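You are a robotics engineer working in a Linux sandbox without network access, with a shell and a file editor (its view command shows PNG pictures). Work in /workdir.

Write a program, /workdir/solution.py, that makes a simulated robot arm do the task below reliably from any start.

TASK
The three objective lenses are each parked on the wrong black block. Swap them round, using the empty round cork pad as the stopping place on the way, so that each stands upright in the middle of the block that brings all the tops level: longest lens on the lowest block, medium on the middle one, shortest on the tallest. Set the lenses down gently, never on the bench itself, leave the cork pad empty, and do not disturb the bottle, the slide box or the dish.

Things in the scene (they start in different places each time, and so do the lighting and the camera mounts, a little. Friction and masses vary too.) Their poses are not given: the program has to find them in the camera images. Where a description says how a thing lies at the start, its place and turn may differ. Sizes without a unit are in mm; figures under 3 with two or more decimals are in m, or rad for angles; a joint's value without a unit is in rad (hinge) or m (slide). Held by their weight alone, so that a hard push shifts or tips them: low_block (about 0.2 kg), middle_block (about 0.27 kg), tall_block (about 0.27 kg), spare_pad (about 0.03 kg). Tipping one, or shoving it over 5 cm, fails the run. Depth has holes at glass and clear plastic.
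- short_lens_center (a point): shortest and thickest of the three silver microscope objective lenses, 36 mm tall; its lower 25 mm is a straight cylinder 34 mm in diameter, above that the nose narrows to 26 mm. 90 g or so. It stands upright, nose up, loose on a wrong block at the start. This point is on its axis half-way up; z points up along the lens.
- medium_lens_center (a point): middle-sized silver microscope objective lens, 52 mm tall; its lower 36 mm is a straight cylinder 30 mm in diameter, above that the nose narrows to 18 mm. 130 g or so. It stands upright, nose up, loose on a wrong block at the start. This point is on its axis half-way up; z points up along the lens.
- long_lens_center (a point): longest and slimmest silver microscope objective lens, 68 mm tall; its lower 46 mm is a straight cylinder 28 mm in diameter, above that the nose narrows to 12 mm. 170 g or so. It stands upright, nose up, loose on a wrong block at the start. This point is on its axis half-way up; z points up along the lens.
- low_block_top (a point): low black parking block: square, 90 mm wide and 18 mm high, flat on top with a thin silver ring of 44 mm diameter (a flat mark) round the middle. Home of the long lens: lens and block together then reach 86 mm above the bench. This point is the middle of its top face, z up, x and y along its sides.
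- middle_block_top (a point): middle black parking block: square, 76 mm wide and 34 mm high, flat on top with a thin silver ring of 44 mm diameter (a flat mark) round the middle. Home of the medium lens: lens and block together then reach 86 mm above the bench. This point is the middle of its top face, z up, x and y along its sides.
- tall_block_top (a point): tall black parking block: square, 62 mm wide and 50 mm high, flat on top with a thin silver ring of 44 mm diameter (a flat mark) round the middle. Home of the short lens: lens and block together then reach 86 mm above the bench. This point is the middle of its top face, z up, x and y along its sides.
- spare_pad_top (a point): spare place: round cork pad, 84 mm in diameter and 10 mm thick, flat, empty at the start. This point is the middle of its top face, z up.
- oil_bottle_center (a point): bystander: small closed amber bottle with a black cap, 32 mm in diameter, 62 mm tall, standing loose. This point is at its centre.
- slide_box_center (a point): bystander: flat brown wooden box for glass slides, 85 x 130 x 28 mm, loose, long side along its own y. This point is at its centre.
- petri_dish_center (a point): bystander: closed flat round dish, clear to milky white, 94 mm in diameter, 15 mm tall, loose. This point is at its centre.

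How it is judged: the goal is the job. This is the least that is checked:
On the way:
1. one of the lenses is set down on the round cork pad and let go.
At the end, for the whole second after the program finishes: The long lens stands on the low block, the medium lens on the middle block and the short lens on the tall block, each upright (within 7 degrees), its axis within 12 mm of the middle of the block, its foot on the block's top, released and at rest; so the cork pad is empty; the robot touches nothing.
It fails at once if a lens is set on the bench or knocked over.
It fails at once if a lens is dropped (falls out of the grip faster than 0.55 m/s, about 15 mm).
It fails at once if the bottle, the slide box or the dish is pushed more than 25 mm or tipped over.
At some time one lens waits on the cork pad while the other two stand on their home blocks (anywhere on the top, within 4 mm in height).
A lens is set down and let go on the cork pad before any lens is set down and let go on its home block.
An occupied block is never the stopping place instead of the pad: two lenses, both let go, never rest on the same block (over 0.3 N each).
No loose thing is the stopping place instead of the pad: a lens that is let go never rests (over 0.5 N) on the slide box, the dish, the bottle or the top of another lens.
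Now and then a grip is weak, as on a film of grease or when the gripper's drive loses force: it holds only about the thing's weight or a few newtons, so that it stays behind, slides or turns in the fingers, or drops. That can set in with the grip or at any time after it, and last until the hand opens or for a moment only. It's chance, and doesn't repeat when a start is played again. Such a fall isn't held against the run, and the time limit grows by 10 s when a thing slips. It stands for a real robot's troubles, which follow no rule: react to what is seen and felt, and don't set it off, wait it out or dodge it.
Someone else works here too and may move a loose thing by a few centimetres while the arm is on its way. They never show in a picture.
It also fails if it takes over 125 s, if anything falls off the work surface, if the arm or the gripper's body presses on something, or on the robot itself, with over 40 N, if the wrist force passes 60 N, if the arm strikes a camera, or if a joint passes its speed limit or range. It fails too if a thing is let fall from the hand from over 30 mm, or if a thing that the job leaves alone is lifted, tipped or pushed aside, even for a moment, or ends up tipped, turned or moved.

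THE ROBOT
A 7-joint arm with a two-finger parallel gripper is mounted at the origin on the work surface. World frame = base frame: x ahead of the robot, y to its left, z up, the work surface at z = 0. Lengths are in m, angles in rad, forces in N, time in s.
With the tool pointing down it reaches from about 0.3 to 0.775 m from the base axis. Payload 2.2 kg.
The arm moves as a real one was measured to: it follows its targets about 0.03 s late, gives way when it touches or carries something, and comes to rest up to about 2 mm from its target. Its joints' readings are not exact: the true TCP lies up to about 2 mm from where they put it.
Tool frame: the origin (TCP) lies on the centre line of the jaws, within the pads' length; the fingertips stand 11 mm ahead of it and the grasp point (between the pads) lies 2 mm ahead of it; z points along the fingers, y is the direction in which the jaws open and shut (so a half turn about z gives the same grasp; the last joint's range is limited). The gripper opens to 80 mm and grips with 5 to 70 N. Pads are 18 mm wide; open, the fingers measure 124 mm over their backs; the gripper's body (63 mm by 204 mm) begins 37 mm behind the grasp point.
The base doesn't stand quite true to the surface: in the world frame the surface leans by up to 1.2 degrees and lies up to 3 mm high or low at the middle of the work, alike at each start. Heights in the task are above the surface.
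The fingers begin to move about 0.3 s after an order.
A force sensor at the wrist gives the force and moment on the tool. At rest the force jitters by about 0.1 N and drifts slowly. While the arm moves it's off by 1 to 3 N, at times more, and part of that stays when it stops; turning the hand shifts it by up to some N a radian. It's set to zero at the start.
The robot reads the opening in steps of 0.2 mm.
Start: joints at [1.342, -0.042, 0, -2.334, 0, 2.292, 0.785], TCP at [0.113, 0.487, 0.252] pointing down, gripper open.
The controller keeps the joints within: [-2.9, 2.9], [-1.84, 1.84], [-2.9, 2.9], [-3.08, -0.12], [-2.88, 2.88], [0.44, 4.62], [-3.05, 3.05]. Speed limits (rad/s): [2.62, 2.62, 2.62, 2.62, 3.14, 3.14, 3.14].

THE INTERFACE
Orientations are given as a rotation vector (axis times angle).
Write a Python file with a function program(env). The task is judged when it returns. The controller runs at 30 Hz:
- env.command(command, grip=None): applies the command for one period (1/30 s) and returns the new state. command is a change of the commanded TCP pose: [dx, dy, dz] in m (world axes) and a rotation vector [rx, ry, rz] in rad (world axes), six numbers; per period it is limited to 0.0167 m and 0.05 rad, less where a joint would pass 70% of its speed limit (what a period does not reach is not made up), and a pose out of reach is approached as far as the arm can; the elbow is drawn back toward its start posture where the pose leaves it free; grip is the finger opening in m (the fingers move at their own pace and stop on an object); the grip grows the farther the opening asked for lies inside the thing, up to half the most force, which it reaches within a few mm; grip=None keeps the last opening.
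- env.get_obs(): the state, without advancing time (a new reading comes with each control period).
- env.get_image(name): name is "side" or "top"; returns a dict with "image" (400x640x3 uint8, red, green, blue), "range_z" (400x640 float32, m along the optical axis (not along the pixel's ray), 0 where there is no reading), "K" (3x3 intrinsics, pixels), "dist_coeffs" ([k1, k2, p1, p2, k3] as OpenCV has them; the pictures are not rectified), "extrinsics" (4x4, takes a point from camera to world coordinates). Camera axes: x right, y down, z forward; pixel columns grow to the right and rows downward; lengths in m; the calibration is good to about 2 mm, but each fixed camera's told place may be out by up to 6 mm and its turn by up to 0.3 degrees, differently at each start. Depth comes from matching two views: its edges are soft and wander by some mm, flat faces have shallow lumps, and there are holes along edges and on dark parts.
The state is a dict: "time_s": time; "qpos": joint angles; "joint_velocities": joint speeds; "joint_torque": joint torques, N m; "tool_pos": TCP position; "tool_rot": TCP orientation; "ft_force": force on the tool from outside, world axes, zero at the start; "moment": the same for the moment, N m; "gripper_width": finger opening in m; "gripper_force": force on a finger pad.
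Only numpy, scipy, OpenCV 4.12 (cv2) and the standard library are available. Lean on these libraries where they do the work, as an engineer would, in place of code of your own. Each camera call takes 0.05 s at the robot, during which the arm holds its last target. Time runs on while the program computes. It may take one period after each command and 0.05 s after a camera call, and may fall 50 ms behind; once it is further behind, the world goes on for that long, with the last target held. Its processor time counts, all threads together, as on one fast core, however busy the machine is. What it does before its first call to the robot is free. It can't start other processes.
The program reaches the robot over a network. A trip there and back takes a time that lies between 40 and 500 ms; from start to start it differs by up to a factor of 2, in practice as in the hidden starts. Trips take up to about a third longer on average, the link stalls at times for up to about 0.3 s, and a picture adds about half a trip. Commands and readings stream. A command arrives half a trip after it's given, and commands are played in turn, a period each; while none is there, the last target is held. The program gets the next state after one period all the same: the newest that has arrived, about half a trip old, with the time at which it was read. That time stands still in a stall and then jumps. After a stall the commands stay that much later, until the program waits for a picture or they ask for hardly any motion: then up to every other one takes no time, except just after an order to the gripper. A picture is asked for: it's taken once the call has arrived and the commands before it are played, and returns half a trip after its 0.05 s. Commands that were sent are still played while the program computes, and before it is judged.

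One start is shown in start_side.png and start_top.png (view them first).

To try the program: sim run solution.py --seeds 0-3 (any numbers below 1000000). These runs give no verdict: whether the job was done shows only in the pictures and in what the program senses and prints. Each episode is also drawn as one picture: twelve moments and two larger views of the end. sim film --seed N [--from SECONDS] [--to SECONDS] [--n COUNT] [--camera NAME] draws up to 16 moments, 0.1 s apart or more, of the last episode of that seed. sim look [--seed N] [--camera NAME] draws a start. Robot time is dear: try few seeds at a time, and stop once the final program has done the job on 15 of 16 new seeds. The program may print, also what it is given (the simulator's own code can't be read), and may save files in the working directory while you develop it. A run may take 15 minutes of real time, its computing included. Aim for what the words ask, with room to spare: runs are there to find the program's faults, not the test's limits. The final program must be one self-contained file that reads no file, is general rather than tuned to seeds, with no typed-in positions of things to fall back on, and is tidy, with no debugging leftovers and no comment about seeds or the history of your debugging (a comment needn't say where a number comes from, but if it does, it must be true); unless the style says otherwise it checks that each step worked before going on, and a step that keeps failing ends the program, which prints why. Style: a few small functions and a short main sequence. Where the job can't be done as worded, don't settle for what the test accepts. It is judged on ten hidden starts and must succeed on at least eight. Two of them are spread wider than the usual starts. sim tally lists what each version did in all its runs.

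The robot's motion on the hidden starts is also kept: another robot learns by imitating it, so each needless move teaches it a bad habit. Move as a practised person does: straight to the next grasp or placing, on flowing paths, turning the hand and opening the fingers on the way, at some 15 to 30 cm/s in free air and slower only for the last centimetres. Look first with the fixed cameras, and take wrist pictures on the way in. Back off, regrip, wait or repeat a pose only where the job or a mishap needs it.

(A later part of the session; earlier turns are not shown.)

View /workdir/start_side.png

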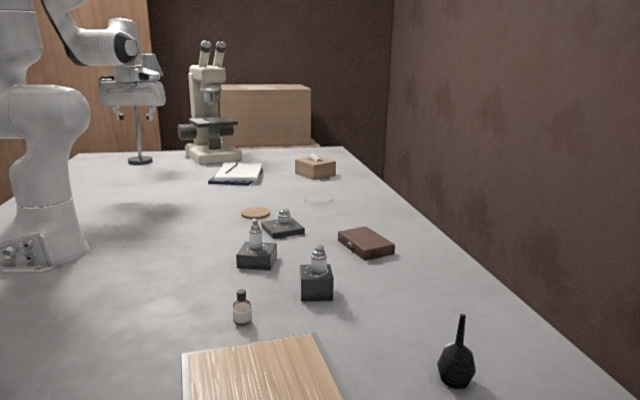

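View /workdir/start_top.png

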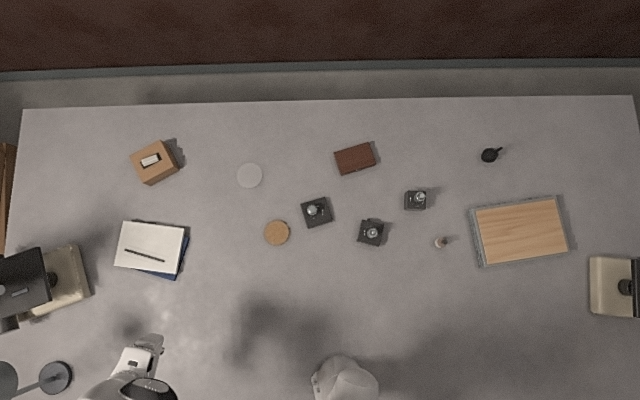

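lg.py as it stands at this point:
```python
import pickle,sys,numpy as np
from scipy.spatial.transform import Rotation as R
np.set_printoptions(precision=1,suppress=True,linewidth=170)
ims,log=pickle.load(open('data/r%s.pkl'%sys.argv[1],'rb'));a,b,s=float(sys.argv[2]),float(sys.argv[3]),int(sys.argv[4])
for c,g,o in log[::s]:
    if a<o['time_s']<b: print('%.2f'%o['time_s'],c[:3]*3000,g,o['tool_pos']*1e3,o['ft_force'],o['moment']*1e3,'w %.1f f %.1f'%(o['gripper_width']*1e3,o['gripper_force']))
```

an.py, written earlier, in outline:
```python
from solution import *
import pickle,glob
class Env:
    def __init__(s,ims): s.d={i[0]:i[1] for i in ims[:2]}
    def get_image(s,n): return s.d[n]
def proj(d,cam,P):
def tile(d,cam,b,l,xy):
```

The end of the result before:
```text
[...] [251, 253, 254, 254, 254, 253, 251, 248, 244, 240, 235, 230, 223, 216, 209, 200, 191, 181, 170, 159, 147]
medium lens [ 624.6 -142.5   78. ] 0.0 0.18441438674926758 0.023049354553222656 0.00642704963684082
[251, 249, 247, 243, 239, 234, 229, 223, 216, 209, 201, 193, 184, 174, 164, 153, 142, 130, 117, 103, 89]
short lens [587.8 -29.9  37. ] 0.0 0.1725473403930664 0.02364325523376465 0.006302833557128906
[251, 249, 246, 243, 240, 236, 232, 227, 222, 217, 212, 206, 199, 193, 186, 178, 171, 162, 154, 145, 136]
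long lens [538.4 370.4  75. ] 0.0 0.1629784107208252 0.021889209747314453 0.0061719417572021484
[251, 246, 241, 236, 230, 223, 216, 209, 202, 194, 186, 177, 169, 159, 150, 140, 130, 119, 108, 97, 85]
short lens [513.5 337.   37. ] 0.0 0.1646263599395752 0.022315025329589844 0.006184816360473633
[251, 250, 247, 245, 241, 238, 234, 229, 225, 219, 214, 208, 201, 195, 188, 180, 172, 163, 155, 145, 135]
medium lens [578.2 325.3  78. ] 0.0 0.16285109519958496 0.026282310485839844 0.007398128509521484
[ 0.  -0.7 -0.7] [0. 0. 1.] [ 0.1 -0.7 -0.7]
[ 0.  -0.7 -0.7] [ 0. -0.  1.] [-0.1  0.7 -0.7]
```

```bash
cd /workdir; mkdir -p old; mv data/r* old/; (cat solution.py harness.py; echo "INJECT=True") > dev.py; sim run dev.py --seeds 2-5
```

```text
seed 2: ran (33.0 s, 0.57 s of it while the program computed)
  peaks (forces smoothed over 0.04 s; joint_speed as a share of its limit): {'wrist_N': 7.92, 'joint_speed': 0.51}; upsets: ['spare_pad was moved 19 mm at 6.5 s']
  printed:
    7.37   side cork pad [12. -9.] v 223 g 58
    8.27 touch medium lens True [-0.8  0.4 -0.9] F 3.5 w 29.4 
    12.47 INJECT drop
    13.15 touch short lens False [ 0.3  0.6 26.7] F 0.3 w 28.2 
    Mishap: the short lens slipped from the grip over the tall block
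    16.58 pose short lens [ 618.6 -140.1] [0.0, 0.0, 1.0] 0.05000000074505806
    22.31 touch long lens True [-0.8  0.5  0.4] F 4.8 w 27.3 
    28.47 touch medium lens True [-0.6  1.  -0.2] F 2.6 w 29.4 
    Done: each lens stands on its own block.
    29.98 END
    FINAL long lens [ 0. -3.] v 30 top 75
    FINAL medium lens [-1.  2.] v 46 top 85
    FINAL short lens [-1.  4.] v 59 top 88
    /workdir/data/r61249.pkl
seed 3: ran (41.29 s, 0.54 s of it while the program computed)
  peaks (forces smoothed over 0.04 s; joint_speed as a share of its limit): {'wrist_N': 6.89, 'joint_speed': 0.62}; upsets: ['spare_pad was moved 25 mm at 1.3 s']
  printed:
    5.73 INJECT drop
    Mishap: the short lens slipped from the grip
    8.93    top long lens [-3. -6.] v 37 g 5
    9.62 pose short lens [490.9 266.9] [0.0, 0.0, 1.0] 0.0
    13.72   side cork pad [ -3. -11.] v 176 g 15
    14.82 touch short lens True [-0.7 -0.  -3.5] F 3.4 w 33.5 
    22.05 touch long lens True [-0.6  1.3  1. ] F 3.2 w 27.3 
    28.16 touch medium lens True [-1.1  1.1 -0.6] F 9.0 w 29.4 
    31.41   side cork pad [  9. -15.] v 146 g 42
    36.81 touch short lens True [-1.1  1.5 -2.9] F 3.7 w 33.1 
    Done: each lens stands on its own block.
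    38.25 END
    FINAL long lens [-3.  2.] v 38 top 81
    FINAL medium lens [-1.  5.] v 52 top 87
    FINAL short lens [5. 0.] v 63 top 88
    /workdir/data/r2110.pkl
seed 4: ran (53.63 s, 0.8 s of it while the program computed)
  peaks (forces smoothed over 0.04 s; joint_speed as a share of its limit): {'wrist_N': 6.46, 'joint_speed': 0.54}
  printed:
    6.55 touch short lens True [-0.8  0.6 -0.2] F 3.1 w 33.3 
    11.36 put_back True
    12.97 INJECT drop
    Mishap: the long lens slipped from the grip
    16.84 pose long lens [436.5 243.1] [-0.06, 1.0, 0.0] 0.0
    23.20 touch long lens True [-0.1  0.4  4.1] F 4.6 w 26.7 [-0.3  0.8  0.8 -2.1  0.8  2.8 -1.3]
    26.58    side long lens [ 4. 25.] v 6 g 15
    Mishap: the long lens is not seen where it should be
    28.54    top short lens [-2.  8.] v 42 g 11
    29.18 pose long lens [496.1 380.8] [0.0, 0.0, 1.0] 0.017999999225139618
    35.40 touch long lens True [-0.7  0.  -0.7] F 2.6 w 27.3 
    42.88 touch medium lens True [-0.7  1.2 -0.7] F 4.0 w 29.4 
    49.42 touch short lens True [-0.6  1.3 -0.1] F 4.7 w 33.3 
    50.80    side long lens [1. 2.] v 7 g 0
    Done: each lens stands on its own block.
    50.80 END
    FINAL long lens [-2.  6.] v 26 top 80
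    FINAL medium lens [3. 5.] v 28 top 86
    FINAL short lens [-2.  4.] v 48 top 90
    /workdir/data/r74298.pkl
seed 5: ran (39.58 s, 0.6 s of it while the program computed)
  peaks (forces smoothed over 0.04 s; joint_speed as a share of its limit): {'wrist_N': 8.2, 'joint_speed': 0.69}
  printed:
    7.64 touch medium lens True [-1.   1.2 -0.8] F 7.3 w 29.4 
    13.95 touch short lens True [-1.1 -0.2 -0.6] F 14.3 w 33.3 
    18.69 INJECT drop
    19.40 touch long lens False [ 0.   1.  26.6] F 0.4 w 21.7 
    Mishap: the long lens slipped from the grip over the low block
    22.16    top medium lens [-2.  8.] v 36 g 15
    23.18 pose long lens [553.7 -72.3] [0.0, 0.0, 1.0] 0.017999999225139618
    28.13 touch long lens True [-1.6  0.9 -0.1] F 24.9 w 27.3 
    34.37 touch medium lens True [-0.9  0.5  0.6] F 7.3 w 29.4 
    Done: each lens stands on its own block.
    36.02 END
    FINAL long lens [-1.  6.] v 21 top 77
    FINAL medium lens [2. 5.] v 40 top 83
    FINAL short lens [3. 5.] v 49 top 88
    /workdir/data/r66991.pkl
seed 2 drawn, picture: /workdir/pics/film_17_2.png
seed 3 drawn, picture: /workdir/pics/film_17_3.png
seed 4 drawn, picture: /workdir/pics/film_17_4.png
seed 5 drawn, picture: /workdir/pics/film_17_5.png
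4 run
```

```bash
cd /workdir; sim film --seed 4 --from 12.8 --to 26 --n 16 --camera side; python3 lg.py 66991 27.3 28.7 1; python3 lg.py 74298 9.9 12.6 2; python3 an.py | grep -v '^\['
```

View /workdir/a.png

```text
picture: /workdir/pics/part_0_4.png
27.37 [0. 0. 0.] None [564.6 -78.4  82.3] [ 1.  -0.2 -2.4] [  27.5 -136.2   -6.4] w 27.3 f 35.0
27.40 [-0.1 -0.1 -2. ] None [565.  -78.2  84. ] [ 1.4 -0.5 -1.7] [  16.6 -148.3  -14.2] w 27.3 f 35.0
27.43 [-0.1 -0.1 -4. ] None [565.  -78.2  85.1] [ 1.4 -0.2 -1.2] [  13.  -131.2   -4.6] w 27.3 f 35.0
27.47 [-0.  -0.1 -6. ] None [564.7 -78.1  86. ] [ 1.2 -0.4 -0.6] [ 23.3 -89.9 -18.4] w 27.3 f 35.0
27.50 [-0.  -0.  -6.9] None [564.3 -78.   85.8] [ 1.5 -0.7 -0.7] [ -12.5 -132.3  -27.7] w 27.3 f 35.0
27.53 [-0.  -0.  -5.8] None [563.7 -77.9  84.7] [ 1.  -0.1 -0.6] [  17.4 -105.   -27.4] w 27.3 f 35.0
27.57 [-0.  -0.  -4.8] None [563.  -77.8  82.8] [ 1.  -0.5 -0.3] [ 17.2 -20.8 -26.6] w 27.3 f 35.0
27.60 [-0.  -0.  -4.1] None [562.5 -77.8  80.3] [ 0.5 -0.8 -1.1] [ 16.9 -37.2 -16.1] w 27.3 f 35.0
27.63 [-0.  -0.  -3.5] None [562.3 -77.7  77.5] [ 0.4 -0.5 -1.4] [ 16.2 -67.4 -17.5] w 27.3 f 35.0
27.67 [-0.  -0.  -3.5] None [562.2 -77.7  74.7] [ 0.7 -0.8 -1.7] [ 12.4 -72.7 -29.2] w 27.3 f 35.0
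27.70 [-0.  -0.  -3.5] None [562.1 -77.6  72.2] [ 0.6 -0.7 -2.3] [ 15.3 -82.7 -20.8] w 27.3 f 35.0
27.73 [-0.  -0.  -3.5] None [562.  -77.6  70.3] [ 0.7 -0.9 -2.6] [  7.7 -62.7 -25.7] w 27.3 f 35.0
27.77 [-0.  -0.  -3.5] None [562.1 -77.6  69. ] [ 0.6 -0.5 -2.6] [ 18.3 -78.6 -29. ] w 27.3 f 35.0
27.80 [-0.  -0.  -3.5] None [562.2 -77.6  68.3] [ 0.7 -0.5 -2.3] [ 19.8 -71.3 -20.7] w 27.3 f 35.0
27.83 [-0.  -0.  -3.5] None [562.3 -77.6  67.9] [ 0.7 -0.4 -2.1] [  8.1 -71.5 -13.1] w 27.3 f 35.0
27.87 [-0.  -0.  -3.5] None [562.4 -77.6  67.5] [ 0.9 -0.5 -2. ] [  3.3 -90.7  -9.5] w 27.3 f 35.0
27.90 [-0.  -0.  -3.5] None [562.4 -77.6  67. ] [ 1.1 -0.2 -1.4] [ -0.1 -93.5 -13.5] w 27.3 f 35.0
27.93 [-0.  -0.  -3.5] None [562.4 -77.6  66.3] [ 1.1 -0.2 -1.5] [ 11.  -91.9 -10.1] w 27.3 f 35.0
27.97 [-0.  -0.  -3.2] None [562.4 -77.6  65.2] [ 1.3 -0.3 -0.9] [ 20.5 -81.1 -24.7] w 27.3 f 35.0
28.00 [-0.  -0.  -2.8] None [562.3 -77.6  63.9] [ 1.2 -0.6 -1.2] [ 19.7 -84.4 -22. ] w 27.3 f 35.0
28.03 [-0.  -0.  -2.5] None [562.2 -77.6  62.4] [ 0.5 -0.5 -0.8] [ 22.  -79.7 -28.2] w 27.3 f 35.0
28.07 [-0.  -0.  -2.2] None [562.2 -77.6  60.9] [ 0.1 -0.7 -1.5] [ 19.5 -68.  -21.4] w 27.3 f 35.0
28.10 [-0. -0. -2.] None [562.2 -77.5  59.6] [ 1.  -0.6 -2.1] [ 19.9 -63.3 -24.3] w 27.3 f 35.0
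28.13 [-0.  -0.  -1.7] None [562.2 -77.5  58.5] [-8.2 -0.  24.9] [ 138.1 1810.2  -64.8] w 27.3 f 35.1
28.17 [0. 0. 0.] 0.066 [562.8 -77.6  58.7] [ 1.2 -0.7 -1.6] [   5.7 -162.3  -42. ] w 27.3 f 35.0
28.20 [0. 0. 0.] 0.066 [563.  -77.6  58.7] [ 1.3 -0.5 -1.5] [   6.  -136.1   -9.7] w 27.3 f 35.0
28.23 [0. 0. 0.] 0.066 [562.9 -77.7  58.5] [-0.6 -0.8  5.3] [  3.4 239.6   0.6] w 27.3 f 35.0
28.26 [0. 0. 0.] 0.066 [563.  -77.7  58.6] [ 0.9 -0.4 -0.1] [ -2.1 -96.8 -23.7] w 27.3 f 35.0
28.30 [0. 0. 0.] 0.066 [563.  -77.7  58.6] [ 0.5 -0.4  0.5] [ 35.5  24.5 -19.5] w 27.3 f 35.0
28.33 [0. 0. 0.] 0.066 [563.  -77.7  58.6] [ 0.4 -0.5  0.5] [ 37.7  24.3 -27.6] w 27.3 f 35.0
28.37 [0. 0. 0.] 0.066 [563.  -77.7  58.6] [ 0.3 -0.5  0.7] [ 24.3  47.9 -29.3] w 27.3 f 35.0
28.40 [0. 0. 0.] 0.066 [563.  -77.7  58.6] [ 0.6 -0.7  0.3] [ 20.9  45.2 -19.5] w 27.3 f 35.0
28.43 [0. 0. 0.] 0.066 [563.  -77.7  58.6] [ 0.5 -0.3  0.7] [ 14.   33.9 -29. ] w 27.3 f 35.0
28.47 [0. 0. 0.] 0.066 [563.  -77.7  58.6] [ 0.2 -0.5  0.4] [ 22.3  33.2 -29.8] w 27.3 f 35.0
28.50 [0. 0. 0.] 0.066 [563.  -77.7  58.6] [ 0.5 -0.   0.6] [103.5  13.7 -17.2] w 27.5 f 18.8
28.53 [0. 0. 0.] 0.066 [563.  -77.7  58.5] [ 0.7 -0.6 -0. ] [ 16.7 -98.2 -24.9] w 29.0 f 0.0
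28.57 [0. 0. 0.] 0.066 [563.  -77.7  58.6] [ 1.  -0.3 -0.1] [ 13.1 -90.1 -18.7] w 31.5 f 0.0
28.60 [0. 0. 0.] 0.066 [563.  -77.7  58.5] [ 0.7 -0.2 -0.2] [ 35.6 -77.1 -23.4] w 34.2 f 0.0
28.63 [-0.   0.   0.2] 0.066 [563.  -77.7  58.5] [ 0.9 -0.2 -0. ] [ 14.7 -68.3 -28. ] w 37.3 f 0.0
28.67 [0.  0.  0.8] 0.066 [563.  -77.7  58.6] [ 0.7 -0.2  0. ] [ 20.2 -78.4 -14.3] w 40.6 f 0.0
9.93 [0. 0. 0.] 0.021 [597.  -52.6  73.9] [0.4 0.7 0.2] [  8.2 -13.1 -17. ] w 31.3 f 0.1
10.00 [0. 0. 0.] None [597.  -52.6  73.8] [-0.1  0.5  0.9] [-29.1   8.3  -2.6] w 27.3 f 35.0
10.07 [0.  0.  0.8] None [597.  -52.6  73.8] [0.2 0.5 0.6] [-46.9 -14.2 -11.1] w 27.3 f 35.0
10.13 [0.  0.  3.9] None [597.  -52.6  73.9] [ 0.3  0.7 -0.7] [ 16.3 -26.2 -11.4] w 27.3 f 35.0
10.20 [0.  0.  8.7] None [597.2 -52.5  74.5] [ 0.5  1.4 -2. ] [ 66.5 -45.2   1.4] w 27.5 f 16.5
10.27 [0.  0.  2.6] None [597.5 -52.4  77.2] [ 0.1  1.3 -2.7] [62.4 -2.6 -4.3] w 27.5 f 14.3
10.33 [ 0.  0. -0.] None [598.  -52.3  82.2] [-0.2  0.8 -1.1] [ 66.8 -28.5  -2.3] w 27.5 f 14.1
10.40 [ 0.   0.  -0.5] None [597.9 -52.2  85.9] [0.2 1.7 0.1] [ 77.5 -43.9 -19.2] w 27.3 f 14.1
10.47 [ 0.   0.  -1.5] None [597.5 -52.2  86.1] [0.3 1.2 1.6] [143.4 -87.  -14. ] w 27.1 f 14.1
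10.53 [ 0.   0.  -2.6] None [597.  -52.1  85.1] [0.2 1.2 1.6] [131.6 -61.4  -6.2] w 27.3 f 14.1
10.60 [ 0.   0.  -3.3] None [596.8 -52.1  83.7] [0.4 1.1 1.5] [100.7 -45.6  -8. ] w 27.3 f 14.1
10.67 [ 0.   0.  -3.2] None [596.6 -52.1  81.7] [0.3 1.2 1.9] [ 83.5 -45.7  -6.8] w 27.5 f 14.1
10.73 [ 0.   0.  -2.5] None [596.4 -52.1  79.1] [0.4 0.6 1.3] [ 54.4 -37.6 -10.6] w 27.5 f 14.1
10.80 [ 0.   0.  -1.3] None [596.2 -52.2  76.6] [0.4 0.7 1.2] [ 30.6 -24.8  -2.3] w 27.5 f 14.1
10.87 [ 0.   0.  -0.4] None [596.1 -52.3  74.9] [-0.1  1.2  1.3] [ 15.1 -21.1  -6. ] w 27.5 f 14.1
10.93 [ 0.  0. -0.] None [596.1 -52.3  74.5] [0.2 1.2 0.6] [11.1  8.6 -5.9] w 27.5 f 14.1
11.00 [0. 0. 0.] 0.04 [596.1 -52.3  74.5] [0.3 1.1 0.7] [ 22.4  19.  -14.9] w 27.5 f 14.1
11.07 [0. 0. 0.] 0.04 [596.1 -52.3  74.5] [0.1 1.2 1. ] [ 21.8  31.1 -15. ] w 27.5 f 14.1
11.13 [0. 0. 0.] 0.04 [596.2 -52.3  74.5] [-0.1  1.3  1.1] [ 29.2  43.9 -27.8] w 27.5 f 14.1
11.19 [0. 0. 0.] 0.04 [596.2 -52.3  74.5] [-0.   1.1  0.9] [ 11.9  40.4 -12.6] w 27.5 f 14.1
11.27 [0. 0. 0.] 0.04 [596.2 -52.3  74.5] [0.1 1.2 1.1] [ 30.6  41.4 -13.6] w 27.5 f 14.1
11.33 [0. 0. 0.] 0.04 [596.2 -52.3  74.5] [0.3 1.2 0.1] [ 81.4 -18.2 -11.9] w 30.4 f 0.0
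11.40 [0. 0. 0.] 0.021 [596.2 -52.2  74.5] [0.2 1.4 0. ] [ 94.7 -20.   -8.7] w 36.0 f 0.0
11.47 [0. 0. 0.] 0.021 [596.2 -52.2  74.5] [0.  1.2 0.5] [ 80.8 -25.6  -3.6] w 39.1 f 0.0
11.53 [0. 0. 0.] 0.021 [596.2 -52.2  74.5] [0.2 1.3 0. ] [ 80.1 -35.4 -10.4] w 39.7 f 0.0
11.60 [0. 0. 0.] 0.021 [596.2 -52.2  74.4] [0.2 1.2 0.2] [ 75.1 -25.3   0.7] w 40.0 f 0.0
11.66 [0. 0. 0.] 0.021 [596.2 -52.2  74.4] [0.3 1.4 0.3] [ 91.  -15.6  -2.6] w 40.0 f 0.0
11.73 [0. 0. 0.] 0.021 [596.1 -52.2  74.4] [0.3 1.4 0.3] [ 82.2 -14.5  -8.3] w 39.3 f 0.0
11.79 [0. 0. 0.] 0.021 [596.1 -52.2  74.4] [0.1 1.3 0.2] [ 89.2 -31.1  -9.1] w 35.2 f 0.0
11.87 [0. 0. 0.] 0.021 [596.1 -52.2  74.4] [0.3 1.3 0.3] [ 86.3 -17.6 -14.9] w 28.4 f 0.0
11.93 [0.  0.  0.2] None [596.2 -52.2  74.4] [-0.2  1.4  0.7] [ 66.6  28.7 -29.1] w 27.3 f 35.0
12.00 [0. 0. 2.] None [596.2 -52.2  74.4] [-0.   1.4  0.8] [ 72.   60.1 -14.1] w 27.3 f 35.0
12.07 [0.  0.  6.2] None [596.3 -52.2  74.5] [ 0.3  1.5 -1.4] [ 73.  -22.  -15.7] w 27.3 f 35.0
12.13 [ 0.   0.  11.1] None [596.7 -52.3  75.4] [ 0.   1.2 -2.8] [89.2  5.6 -8.3] w 27.3 f 35.0
12.20 [ 0.   0.  14.2] None [597.7 -52.4  79.8] [ 0.4  1.3 -3.7] [ 66.9 -50.4  -8. ] w 27.3 f 35.0
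12.27 [-0.1  0.3 14.9] None [598.4 -52.5  89. ] [ 0.6  1.7 -3.6] [ 70.4 -59.4 -13.7] w 27.3 f 35.0
12.33 [-0.9  3.7 13.2] None [598.7 -52.4 101.5] [ 0.5  1.1 -1.1] [ 46.5 -54.8 -24.7] w 27.3 f 35.0
12.40 [-2.8 11.3  9.5] None [598.3 -51.4 113.8] [ 1.1 -0.9 -0.4] [-65.  -79.9 -17.3] w 27.3 f 35.0
12.47 [-5.  20.   5.2] None [596.7 -47.3 122.6] [ 0.5 -1.6  0.5] [-225.9  -81.4  -13.5] w 27.3 f 35.0
12.53 [-6.4 25.7  2.1] None [594.2 -38.9 126.3] [ 0.9 -3.1 -0.2] [-308.4  -80.4  -34.5] w 27.3 f 35.0
data/r2110.pkl [4. 7.]
   [590.9 -25.   89.6] -3 [3.8 1.7] [0.5 4.9]
   [240.  235.2 211.9] 44 [ 1.2 -0.9] [2.5 3.7]
   [240.  235.2 211.9] 44 [ 1.2 -0.9] [2.6 4.4]
   [492.4 272.4  66.8] 29 [3.3 0.9] [2.2 3.5]
   [412.5 367.2  45.5] 41 [0.2 2.2] [5.9 3.5]
   [ 401.1 -154.2  139.6] -22 [-0.7 -1.5] [2.4 4.5]
   [605.9  -6.8  82.1] -1 [2.6 2.4] [2.2 1.6]
   [ 616.2 -234.6  141.4] -21 [ 3.8 -0.1] [3.3 5.4]
   [ 403.5 -149.1   88.3] -21 [ 4.  -0.2] [2.  3.1]
   [415.2 367.2  73.7] 41 [3.1 1.9] [5.8 4.2]
   [ 615.2 -237.2   97.1] -22 [4.2 1.9] [2.6 4.9]
   [ 613.6 -237.5  136.3] -22 [0.2 2. ] [1.9 3.3]
data/r61249.pkl [4. 0.]
   [ 627.8 -141.4  146.8] -13 [4.1 1.2] [0.2 1.3]
   [570.2 163.4  61.4] 16 [0.8 1.9] [ 1.5 -2.1]
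   [704.7  85.4  88. ] 7 [0.5 0.3] [0.9 2.7]
   [ 620.4 -144.1   97.3] -13 [-0.1  0.5] [1.8 2.3]
   [ 240.3 -227.9  220.4] -44 [ 2.5 -0. ] [-0.4  0.3]
   [ 240.3 -227.9  220.4] -44 [ 2.5 -0. ] [-0.5  0.1]
   [ 477.3 -128.4  140. ] -15 [ 1.8 -1.3] [-0.6 -0.4]
   [688.2  83.2  83.3] 7 [2.9 0.3] [ 1.9 -1.7]
   [586.5 154.7  97.6] 15 [3.3 2.1] [ 1.5 -0.9]
   [ 475.4 -131.6   89.5] -15 [-1.5 -0.1] [1.1 2.3]
   [ 475.5 -131.7  129.4] -16 [-0.   2.1] [ 0.8 -0. ]
data/r66991.pkl [-3.  2.]
   [577.2 327.9 135.8] 30 [1.9 4.2] [1.7 4.3]
   [423.2 -81.1  63.6] -11 [-1.8 -0.7] [1.3 5.4]
   [566.8 -84.6  91. ] -9 [ 2.  -1.3] [-0.6  2.4]
   [578.1 336.2  89.5] 30 [3.5 0.8] [4.4 2.8]
   [698.6  90.4 137.3] 7 [3.4 2.2] [0.8 5.6]
   [564.1 -77.5  85.2] -8 [ 0.5 -0.6] [0.9 4.9]
   [ 241.5 -223.8  220.4] -44 [ 2.5 -0.1] [-0.4  4.2]
   [ 241.5 -223.8  220.4] -44 [ 2.5 -0.1] [-0.6  3.8]
   [556.9 -66.4 123.3] -7 [3.7 2.1] [-0.2  2.5]
   [564.  -78.5  80.5] -8 [ 0.6 -2.2] [0.4 2.8]
   [421.4 -72.9  99.2] -11 [ 3.8 -2.6] [0.8 3. ]
   [707.5  92.2  85.5] 7 [2.9 2.1] [1.6 2.8]
   [706.2  92.  126. ] 7 [-0.8 -0.2] [1.9 2.8]
data/r74298.pkl [ -1. -10.]
   [513.7 333.6  85.1] 33 [2.  4.3] [3.5 0. ]
   [592.8 152.3  51.9] 14 [-1.   2.7] [ 2.5 -0.5]
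   [596.7 -52.1 138.7] -5 [0.9 0.5] [2.7 0.6]
   [242.9 231.5 214.9] 44 [ 0.9 -1.1] [ 0.1 -1.5]
   [242.9 231.5 214.9] 44 [ 0.9 -1.1] [ 1.8 -0.4]
   [440.8 252.2 104. ] 93 [  44.1 -704. ] [ 3.7 -7.8]
   [499.4 343.2  78.9] 95 [-65.6 705.7] [-0.5 -5. ]
   [ 544.9 -230.7  140.6] 37 [2.9 2.7] [ 1.1 -2. ]
   [ 242.8 -227.9  220.7] -44 [3.3 0.3] [-0.7 -2.7]
   [ 242.8 -227.9  220.7] -44 [3.3 0.3] [-1.1 -2.5]
   [500.3 382.2 117.3] 37 [3.5 1.8] [ 4.2 -1.6]
   [500.2 350.2  78.3] 35 [3.1 2.1] [2.9 2.3]
   [ 544.2 -229.4  140.6] -23 [ 3.5 -0.2] [ 1.6 -1.2]
   [595.3 -59.4  87. ] -6 [1.9 1.4] [ 0.7 -5.5]
   [589.3 155.3  80.2] 15 [2.  1.1] [ 4.1 -3.9]
   [ 539.9 -226.8   96.6] -23 [1.7 0.4] [ 1.5 -1.3]
   [ 538.9 -227.5  137.9] -23 [0.5 2. ] [ 0.2 -3. ]
```

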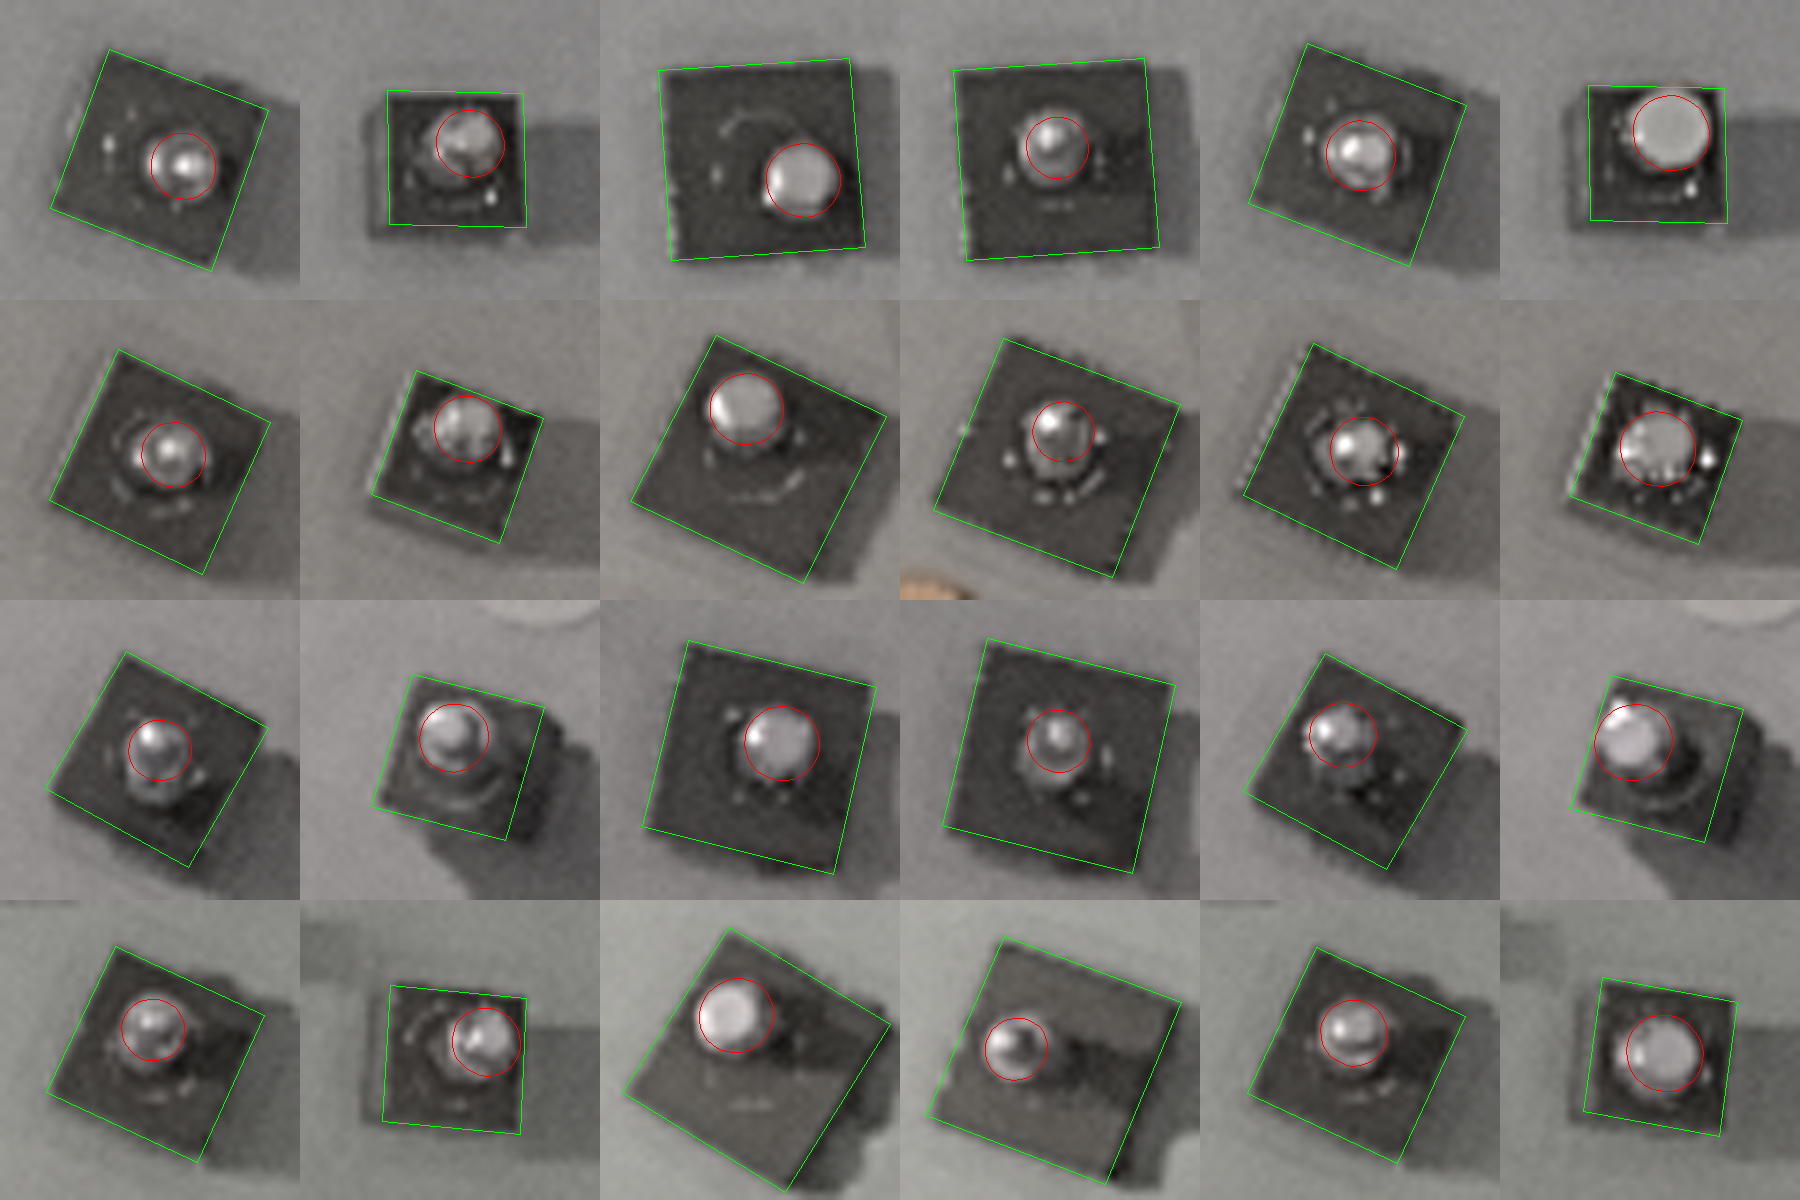

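View /workdir/pics/part_0_4.png

```bash
cd /workdir; cat > an3.py <<'E'
from an import *
def crop(f,t,name,P,hw):
    ims,log=pickle.load(open(f,'rb'));sc=Scene(Env(ims));n,d,o=min((i for i in ims if i[0]==name),key=lambda i:abs(i[2]['time_s']-t));cam=getattr(sc,name)
    c=proj(d,cam,[P])[0].astype(int);sl=np.s_[c[1]-hw:c[1]+hw,c[0]-hw:c[0]+hw]
    h=(cam.eye[2]+cam.rays[:,2].reshape(400,640)*d['range_z'])[sl];im=cv2.applyColorMap(np.clip((h+.005)/.08*255,0,255).astype('u1'),cv2.COLORMAP_TURBO);im[d['range_z'][sl]==0]=0
    return np.vstack([cv2.resize(d['image'][sl][...,::-1],(260,260),interpolation=cv2.INTER_CUBIC),cv2.resize(im,(260,260),interpolation=cv2.INTER_NEAREST)])
if __name__=='__main__':
  a='data/r2110.pkl';b='data/r74298.pkl'
  cv2.imwrite('b.png',np.vstack([np.hstack([crop(a,0,'side',[.59,-.03,.036],18),crop(a,0,'top',[.59,-.03,.036],12),crop(a,9.5,'side',[.49,.267,.018],18),crop(a,9.5,'top',[.49,.267,.018],12),crop(a,38,'side',[.613,-.24,.07],25),crop(a,13.7,'side',[.41,.365,.02],30),crop(a,31.4,'side',[.41,.365,.02],30)]),
  np.hstack([crop(b,16.8,'side',[.436,.243,.014],22),crop(b,16.8,'top',[.436,.243,.014],18),crop(b,22.3,'side',[.5,.345,.06],35),crop(b,26.5,'side',[.5,.345,.06],30),crop(b,29,'top',[.5,.36,.04],22),crop(b,0,'side',[.596,-.05,.07],25),crop(b,0,'side',[.544,-.23,.07],25)])]))
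E
python3 an3.py; python3 lg.py 74298 19.8 24.4 3
```

View /workdir/b.png

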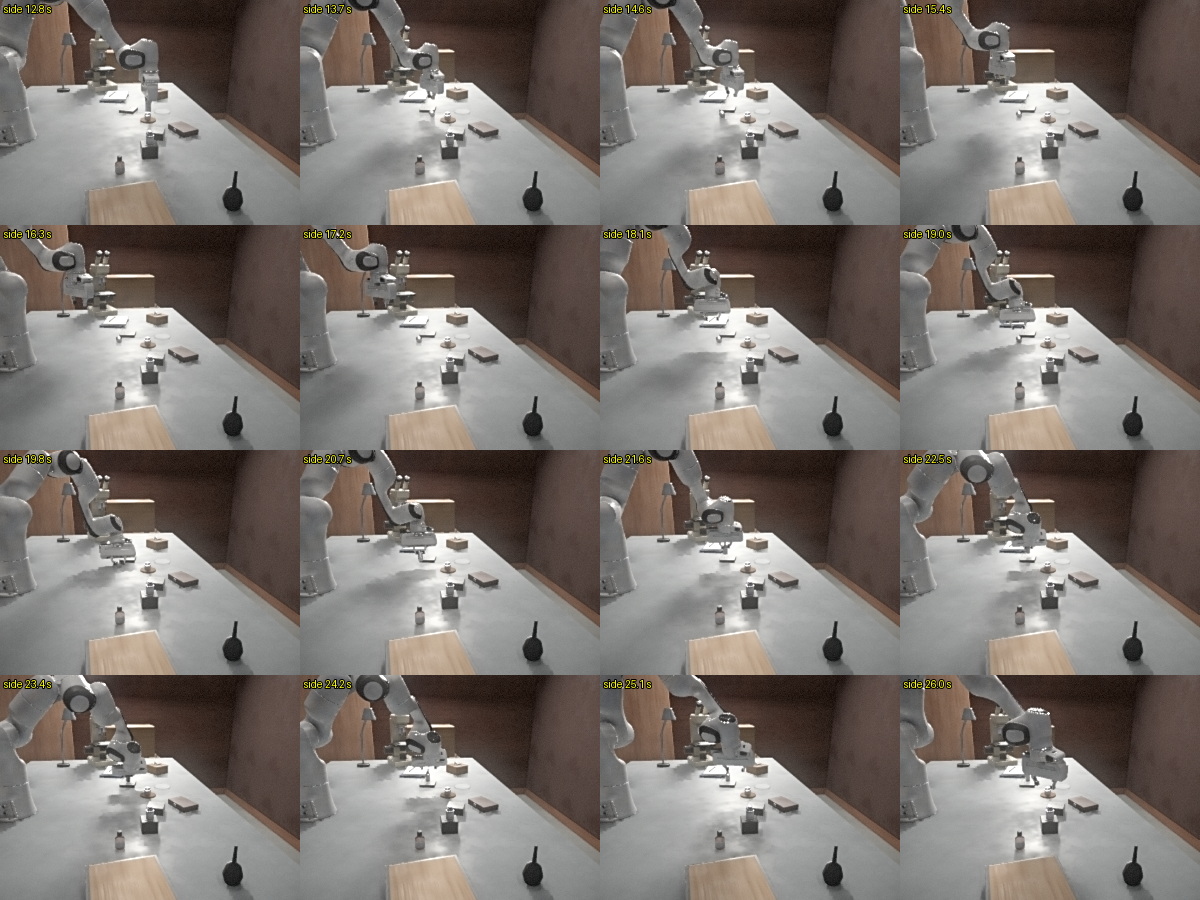

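```text
19.82 [0. 0. 0.] 0.021 [439.6 251.5  14.3] [-0.1  0.4  0.1] [1065.5   72.4   -1.3] w 37.5 f 0.0
19.92 [0. 0. 0.] 0.021 [439.6 251.7  14.6] [0.7 0.2 0.2] [1083.5  -34.8  111.1] w 27.7 f 2.8
20.02 [0.  0.  0.8] None [439.7 251.7  14.6] [ 0.2  0.7 -0.5] [1189.4   58.4   14. ] w 27.1 f 35.0
20.11 [0.  0.  6.2] None [439.7 251.6  14.7] [-0.2  0.6 -1. ] [1245.3  105.3  -40.6] w 27.1 f 35.0
20.22 [ 0.  0. 13.] None [440.3 251.8  17.3] [ 0.6  0.7 -2.4] [1362.4   87.    -1.9] w 27.3 f 21.0
20.32 [ 0.   0.1 14.9] None [441.1 252.   28.9] [ 0.3 -0.5 -2.1] [1316.6   88.7    9.7] w 27.1 f 20.9
20.42 [ 1.   1.5 12. ] None [441.4 252.8  47.4] [ 0.6  0.1 -1.1] [1253.6   70.9   26.6] w 26.7 f 35.0
20.52 [2.8 4.3 6.4] None [441.4 255.3  61.9] [-0.   0.1 -0.2] [1111.    91.6  -19.9] w 26.7 f 35.0
20.62 [3.7 5.8 3.3] None [443.4 261.1  68.1] [-0.2  0.7 -1. ] [1179.1  115.6  -25.9] w 26.7 f 35.0
20.72 [3.8 5.9 3. ] None [448.2 266.   70.6] [-0.1 -0.1 -1.4] [1095.1   77.7    7.4] w 26.7 f 35.0
20.82 [3.8 5.9 2.9] None [453.4 269.2  73.7] [ 0.2 -1.1 -1.3] [816.9  19.6  11.9] w 26.7 f 35.0
20.92 [3.8 5.9 2.7] None [457.  274.9  76.9] [-0.3 -0.8 -1.7] [688.2  35.8  11.1] w 26.7 f 35.0
21.02 [3.8 5.9 2.5] None [459.6 281.9  79.4] [-0.3  0.  -1.3] [553.9  58.8  -1.7] w 26.7 f 35.0
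21.12 [3.8 5.9 2.3] None [463.3 287.5  81.6] [ 0.   0.  -1.7] [369.   32.1  -8.6] w 26.7 f 35.0
21.22 [3.8 5.9 2.2] None [467.4 292.5  83.8] [ 0.5 -0.2 -1.5] [135.3 -19.6  -9. ] w 26.7 f 35.0
21.32 [3.8 5.9 1.8] None [471.  298.1  85.7] [ 0.7 -0.  -0.9] [-44.1 -24.   -8.5] w 26.7 f 35.0
21.42 [3.8 5.9 1. ] None [473.9 304.   88. ] [ 0.4 -0.1 -1.5] [-211.4    0.2   -3.7] w 26.7 f 35.0
21.52 [ 3.8  5.9 -0. ] None [477.1 309.7  89.9] [-0.4 -0.1 -0.8] [-390.2  -29.9    8.2] w 26.7 f 35.0
21.62 [ 3.8  5.9 -0.8] None [479.9 314.9  89.1] [-0.3 -0.8 -1.7] [-585.5  -56.1    9.9] w 26.7 f 35.0
21.72 [ 3.8  5.9 -1.4] None [483.2 320.6  87.3] [-0.6 -0.6 -2.1] [-784.6  -51.4   20.3] w 26.7 f 35.0
21.81 [ 3.8  5.9 -2. ] None [486.7 326.2  86. ] [-0.4 -0.6 -1.5] [-896.9  -83.3    1. ] w 26.7 f 35.0
21.91 [ 3.6  5.6 -2.5] None [490.5 332.1  84.2] [-0.2 -0.8 -1.5] [-1059.3  -102.6    -5.7] w 26.7 f 35.0
22.02 [ 2.3  3.6 -1.8] None [494.6 337.8  81.2] [ 0.7  0.8 -1.6] [-1170.2   -99.9     9. ] w 26.7 f 35.0
22.12 [ 0.6  0.9 -0.5] None [498.6 339.8  77.6] [ 0.5 -0.3 -3.1] [-1304.   -162.1   -33.2] w 26.7 f 35.0
22.22 [ 0.  0. -0.] None [500.2 339.5  75.7] [ 1.  -1.  -3.5] [-1469.2  -177.5   -44.9] w 26.7 f 35.0
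22.43 [ 0.  0. -6.] None [498.9 345.1  80.3] [ 0.6  1.1 -1.3] [-1161.3  -119.1   -11. ] w 26.7 f 35.0
22.53 [ 0.   0.  -4.8] None [498.3 343.2  76.2] [ 0.9  0.2 -1.5] [-1287.6  -126.    -41.1] w 26.7 f 35.0
22.63 [ 0.   0.  -3.5] None [497.5 341.7  68.4] [ 0.  -0.8 -2.4] [-1425.2  -101.5    15.4] w 26.7 f 35.0
22.73 [ 0.   0.  -3.5] None [497.8 342.3  63.8] [ 0.3 -0.4 -2.2] [-1370.4  -126.4    -3.3] w 26.7 f 35.0
22.82 [ 0.   0.  -3.5] None [498.2 342.9  62.2] [-0.1 -0.2 -1.9] [-1302.3  -139.5   -18.8] w 26.7 f 35.0
22.93 [ 0.   0.  -3.2] None [497.9 342.9  59.6] [ 0.4 -0.7 -1.9] [-1299.6  -119.4    -4.1] w 26.7 f 35.0
23.03 [0. 0. 0.] None [498.5 343.4  57.1] [-0.6 -0.4  4.5] [-404.6  145.9  164. ] w 26.7 f 35.0
23.13 [0. 0. 0.] None [499.1 343.7  57.2] [-0.5 -0.9  4.6] [-447.8  125.7  123. ] w 26.7 f 35.0
23.23 [0. 0. 0.] 0.066 [499.1 343.8  57.1] [-0.3 -0.9  4.7] [-421.3   73.2   90.2] w 26.7 f 35.0
23.32 [0. 0. 0.] 0.066 [499.1 343.8  57.2] [-0.4 -0.9  4.7] [-422.    79.2  108.2] w 26.7 f 35.0
23.43 [0. 0. 0.] 0.066 [499.1 343.9  57.1] [-0.6 -1.2  5. ] [-388.5  102.3  112.2] w 26.7 f 35.0
23.53 [0. 0. 0.] 0.066 [499.1 344.   57.1] [-1.  -1.2  5.4] [-377.1  151.2  157.1] w 26.7 f 35.0
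23.63 [0. 0. 0.] 0.066 [498.9 343.5  56. ] [ 0.4 -0.4 -0.8] [-1080.2  -106.3   -26.4] w 32.3 f 0.0
23.73 [0. 0. 2.] 0.066 [498.4 342.9  54.5] [ 0.1 -0.7 -0.4] [-1124.4   -79.6    11.6] w 41.6 f 0.0
23.83 [0.  0.  8.7] 0.066 [498.9 343.3  55.2] [ 0.3 -0.3 -0.7] [-1123.1   -99.9   -13.1] w 51.5 f 0.0
23.93 [ 0.   0.  14.2] 0.066 [500.5 343.8  61.1] [ 0.3 -1.  -2.8] [-1205.8  -124.2   -23.2] w 61.7 f 0.0
24.03 [ 0.  0. 15.] 0.066 [501.4 345.   76.1] [ 1.1  0.5 -0.9] [-1108.   -113.2   -18.1] w 65.4 f 0.0
24.13 [ 0.3 -3.5 13.9] 0.066 [501.2 345.1  94.5] [0.7 0.3 0.2] [-1006.7  -108.    -19.6] w 66.0 f 0.0
24.23 [  1.2 -15.4  10.1] 0.066 [501.2 342.2 108.6] [ 0.3  1.5 -0.2] [-890.5  -67.4    3.8] w 66.0 f 0.0
24.33 [  2.  -25.6   6.6] 0.066 [503.  328.9 117.8] [ 0.3  2.5 -0.5] [-806.1  -54.2   -4.6] w 66.0 f 0.0
```

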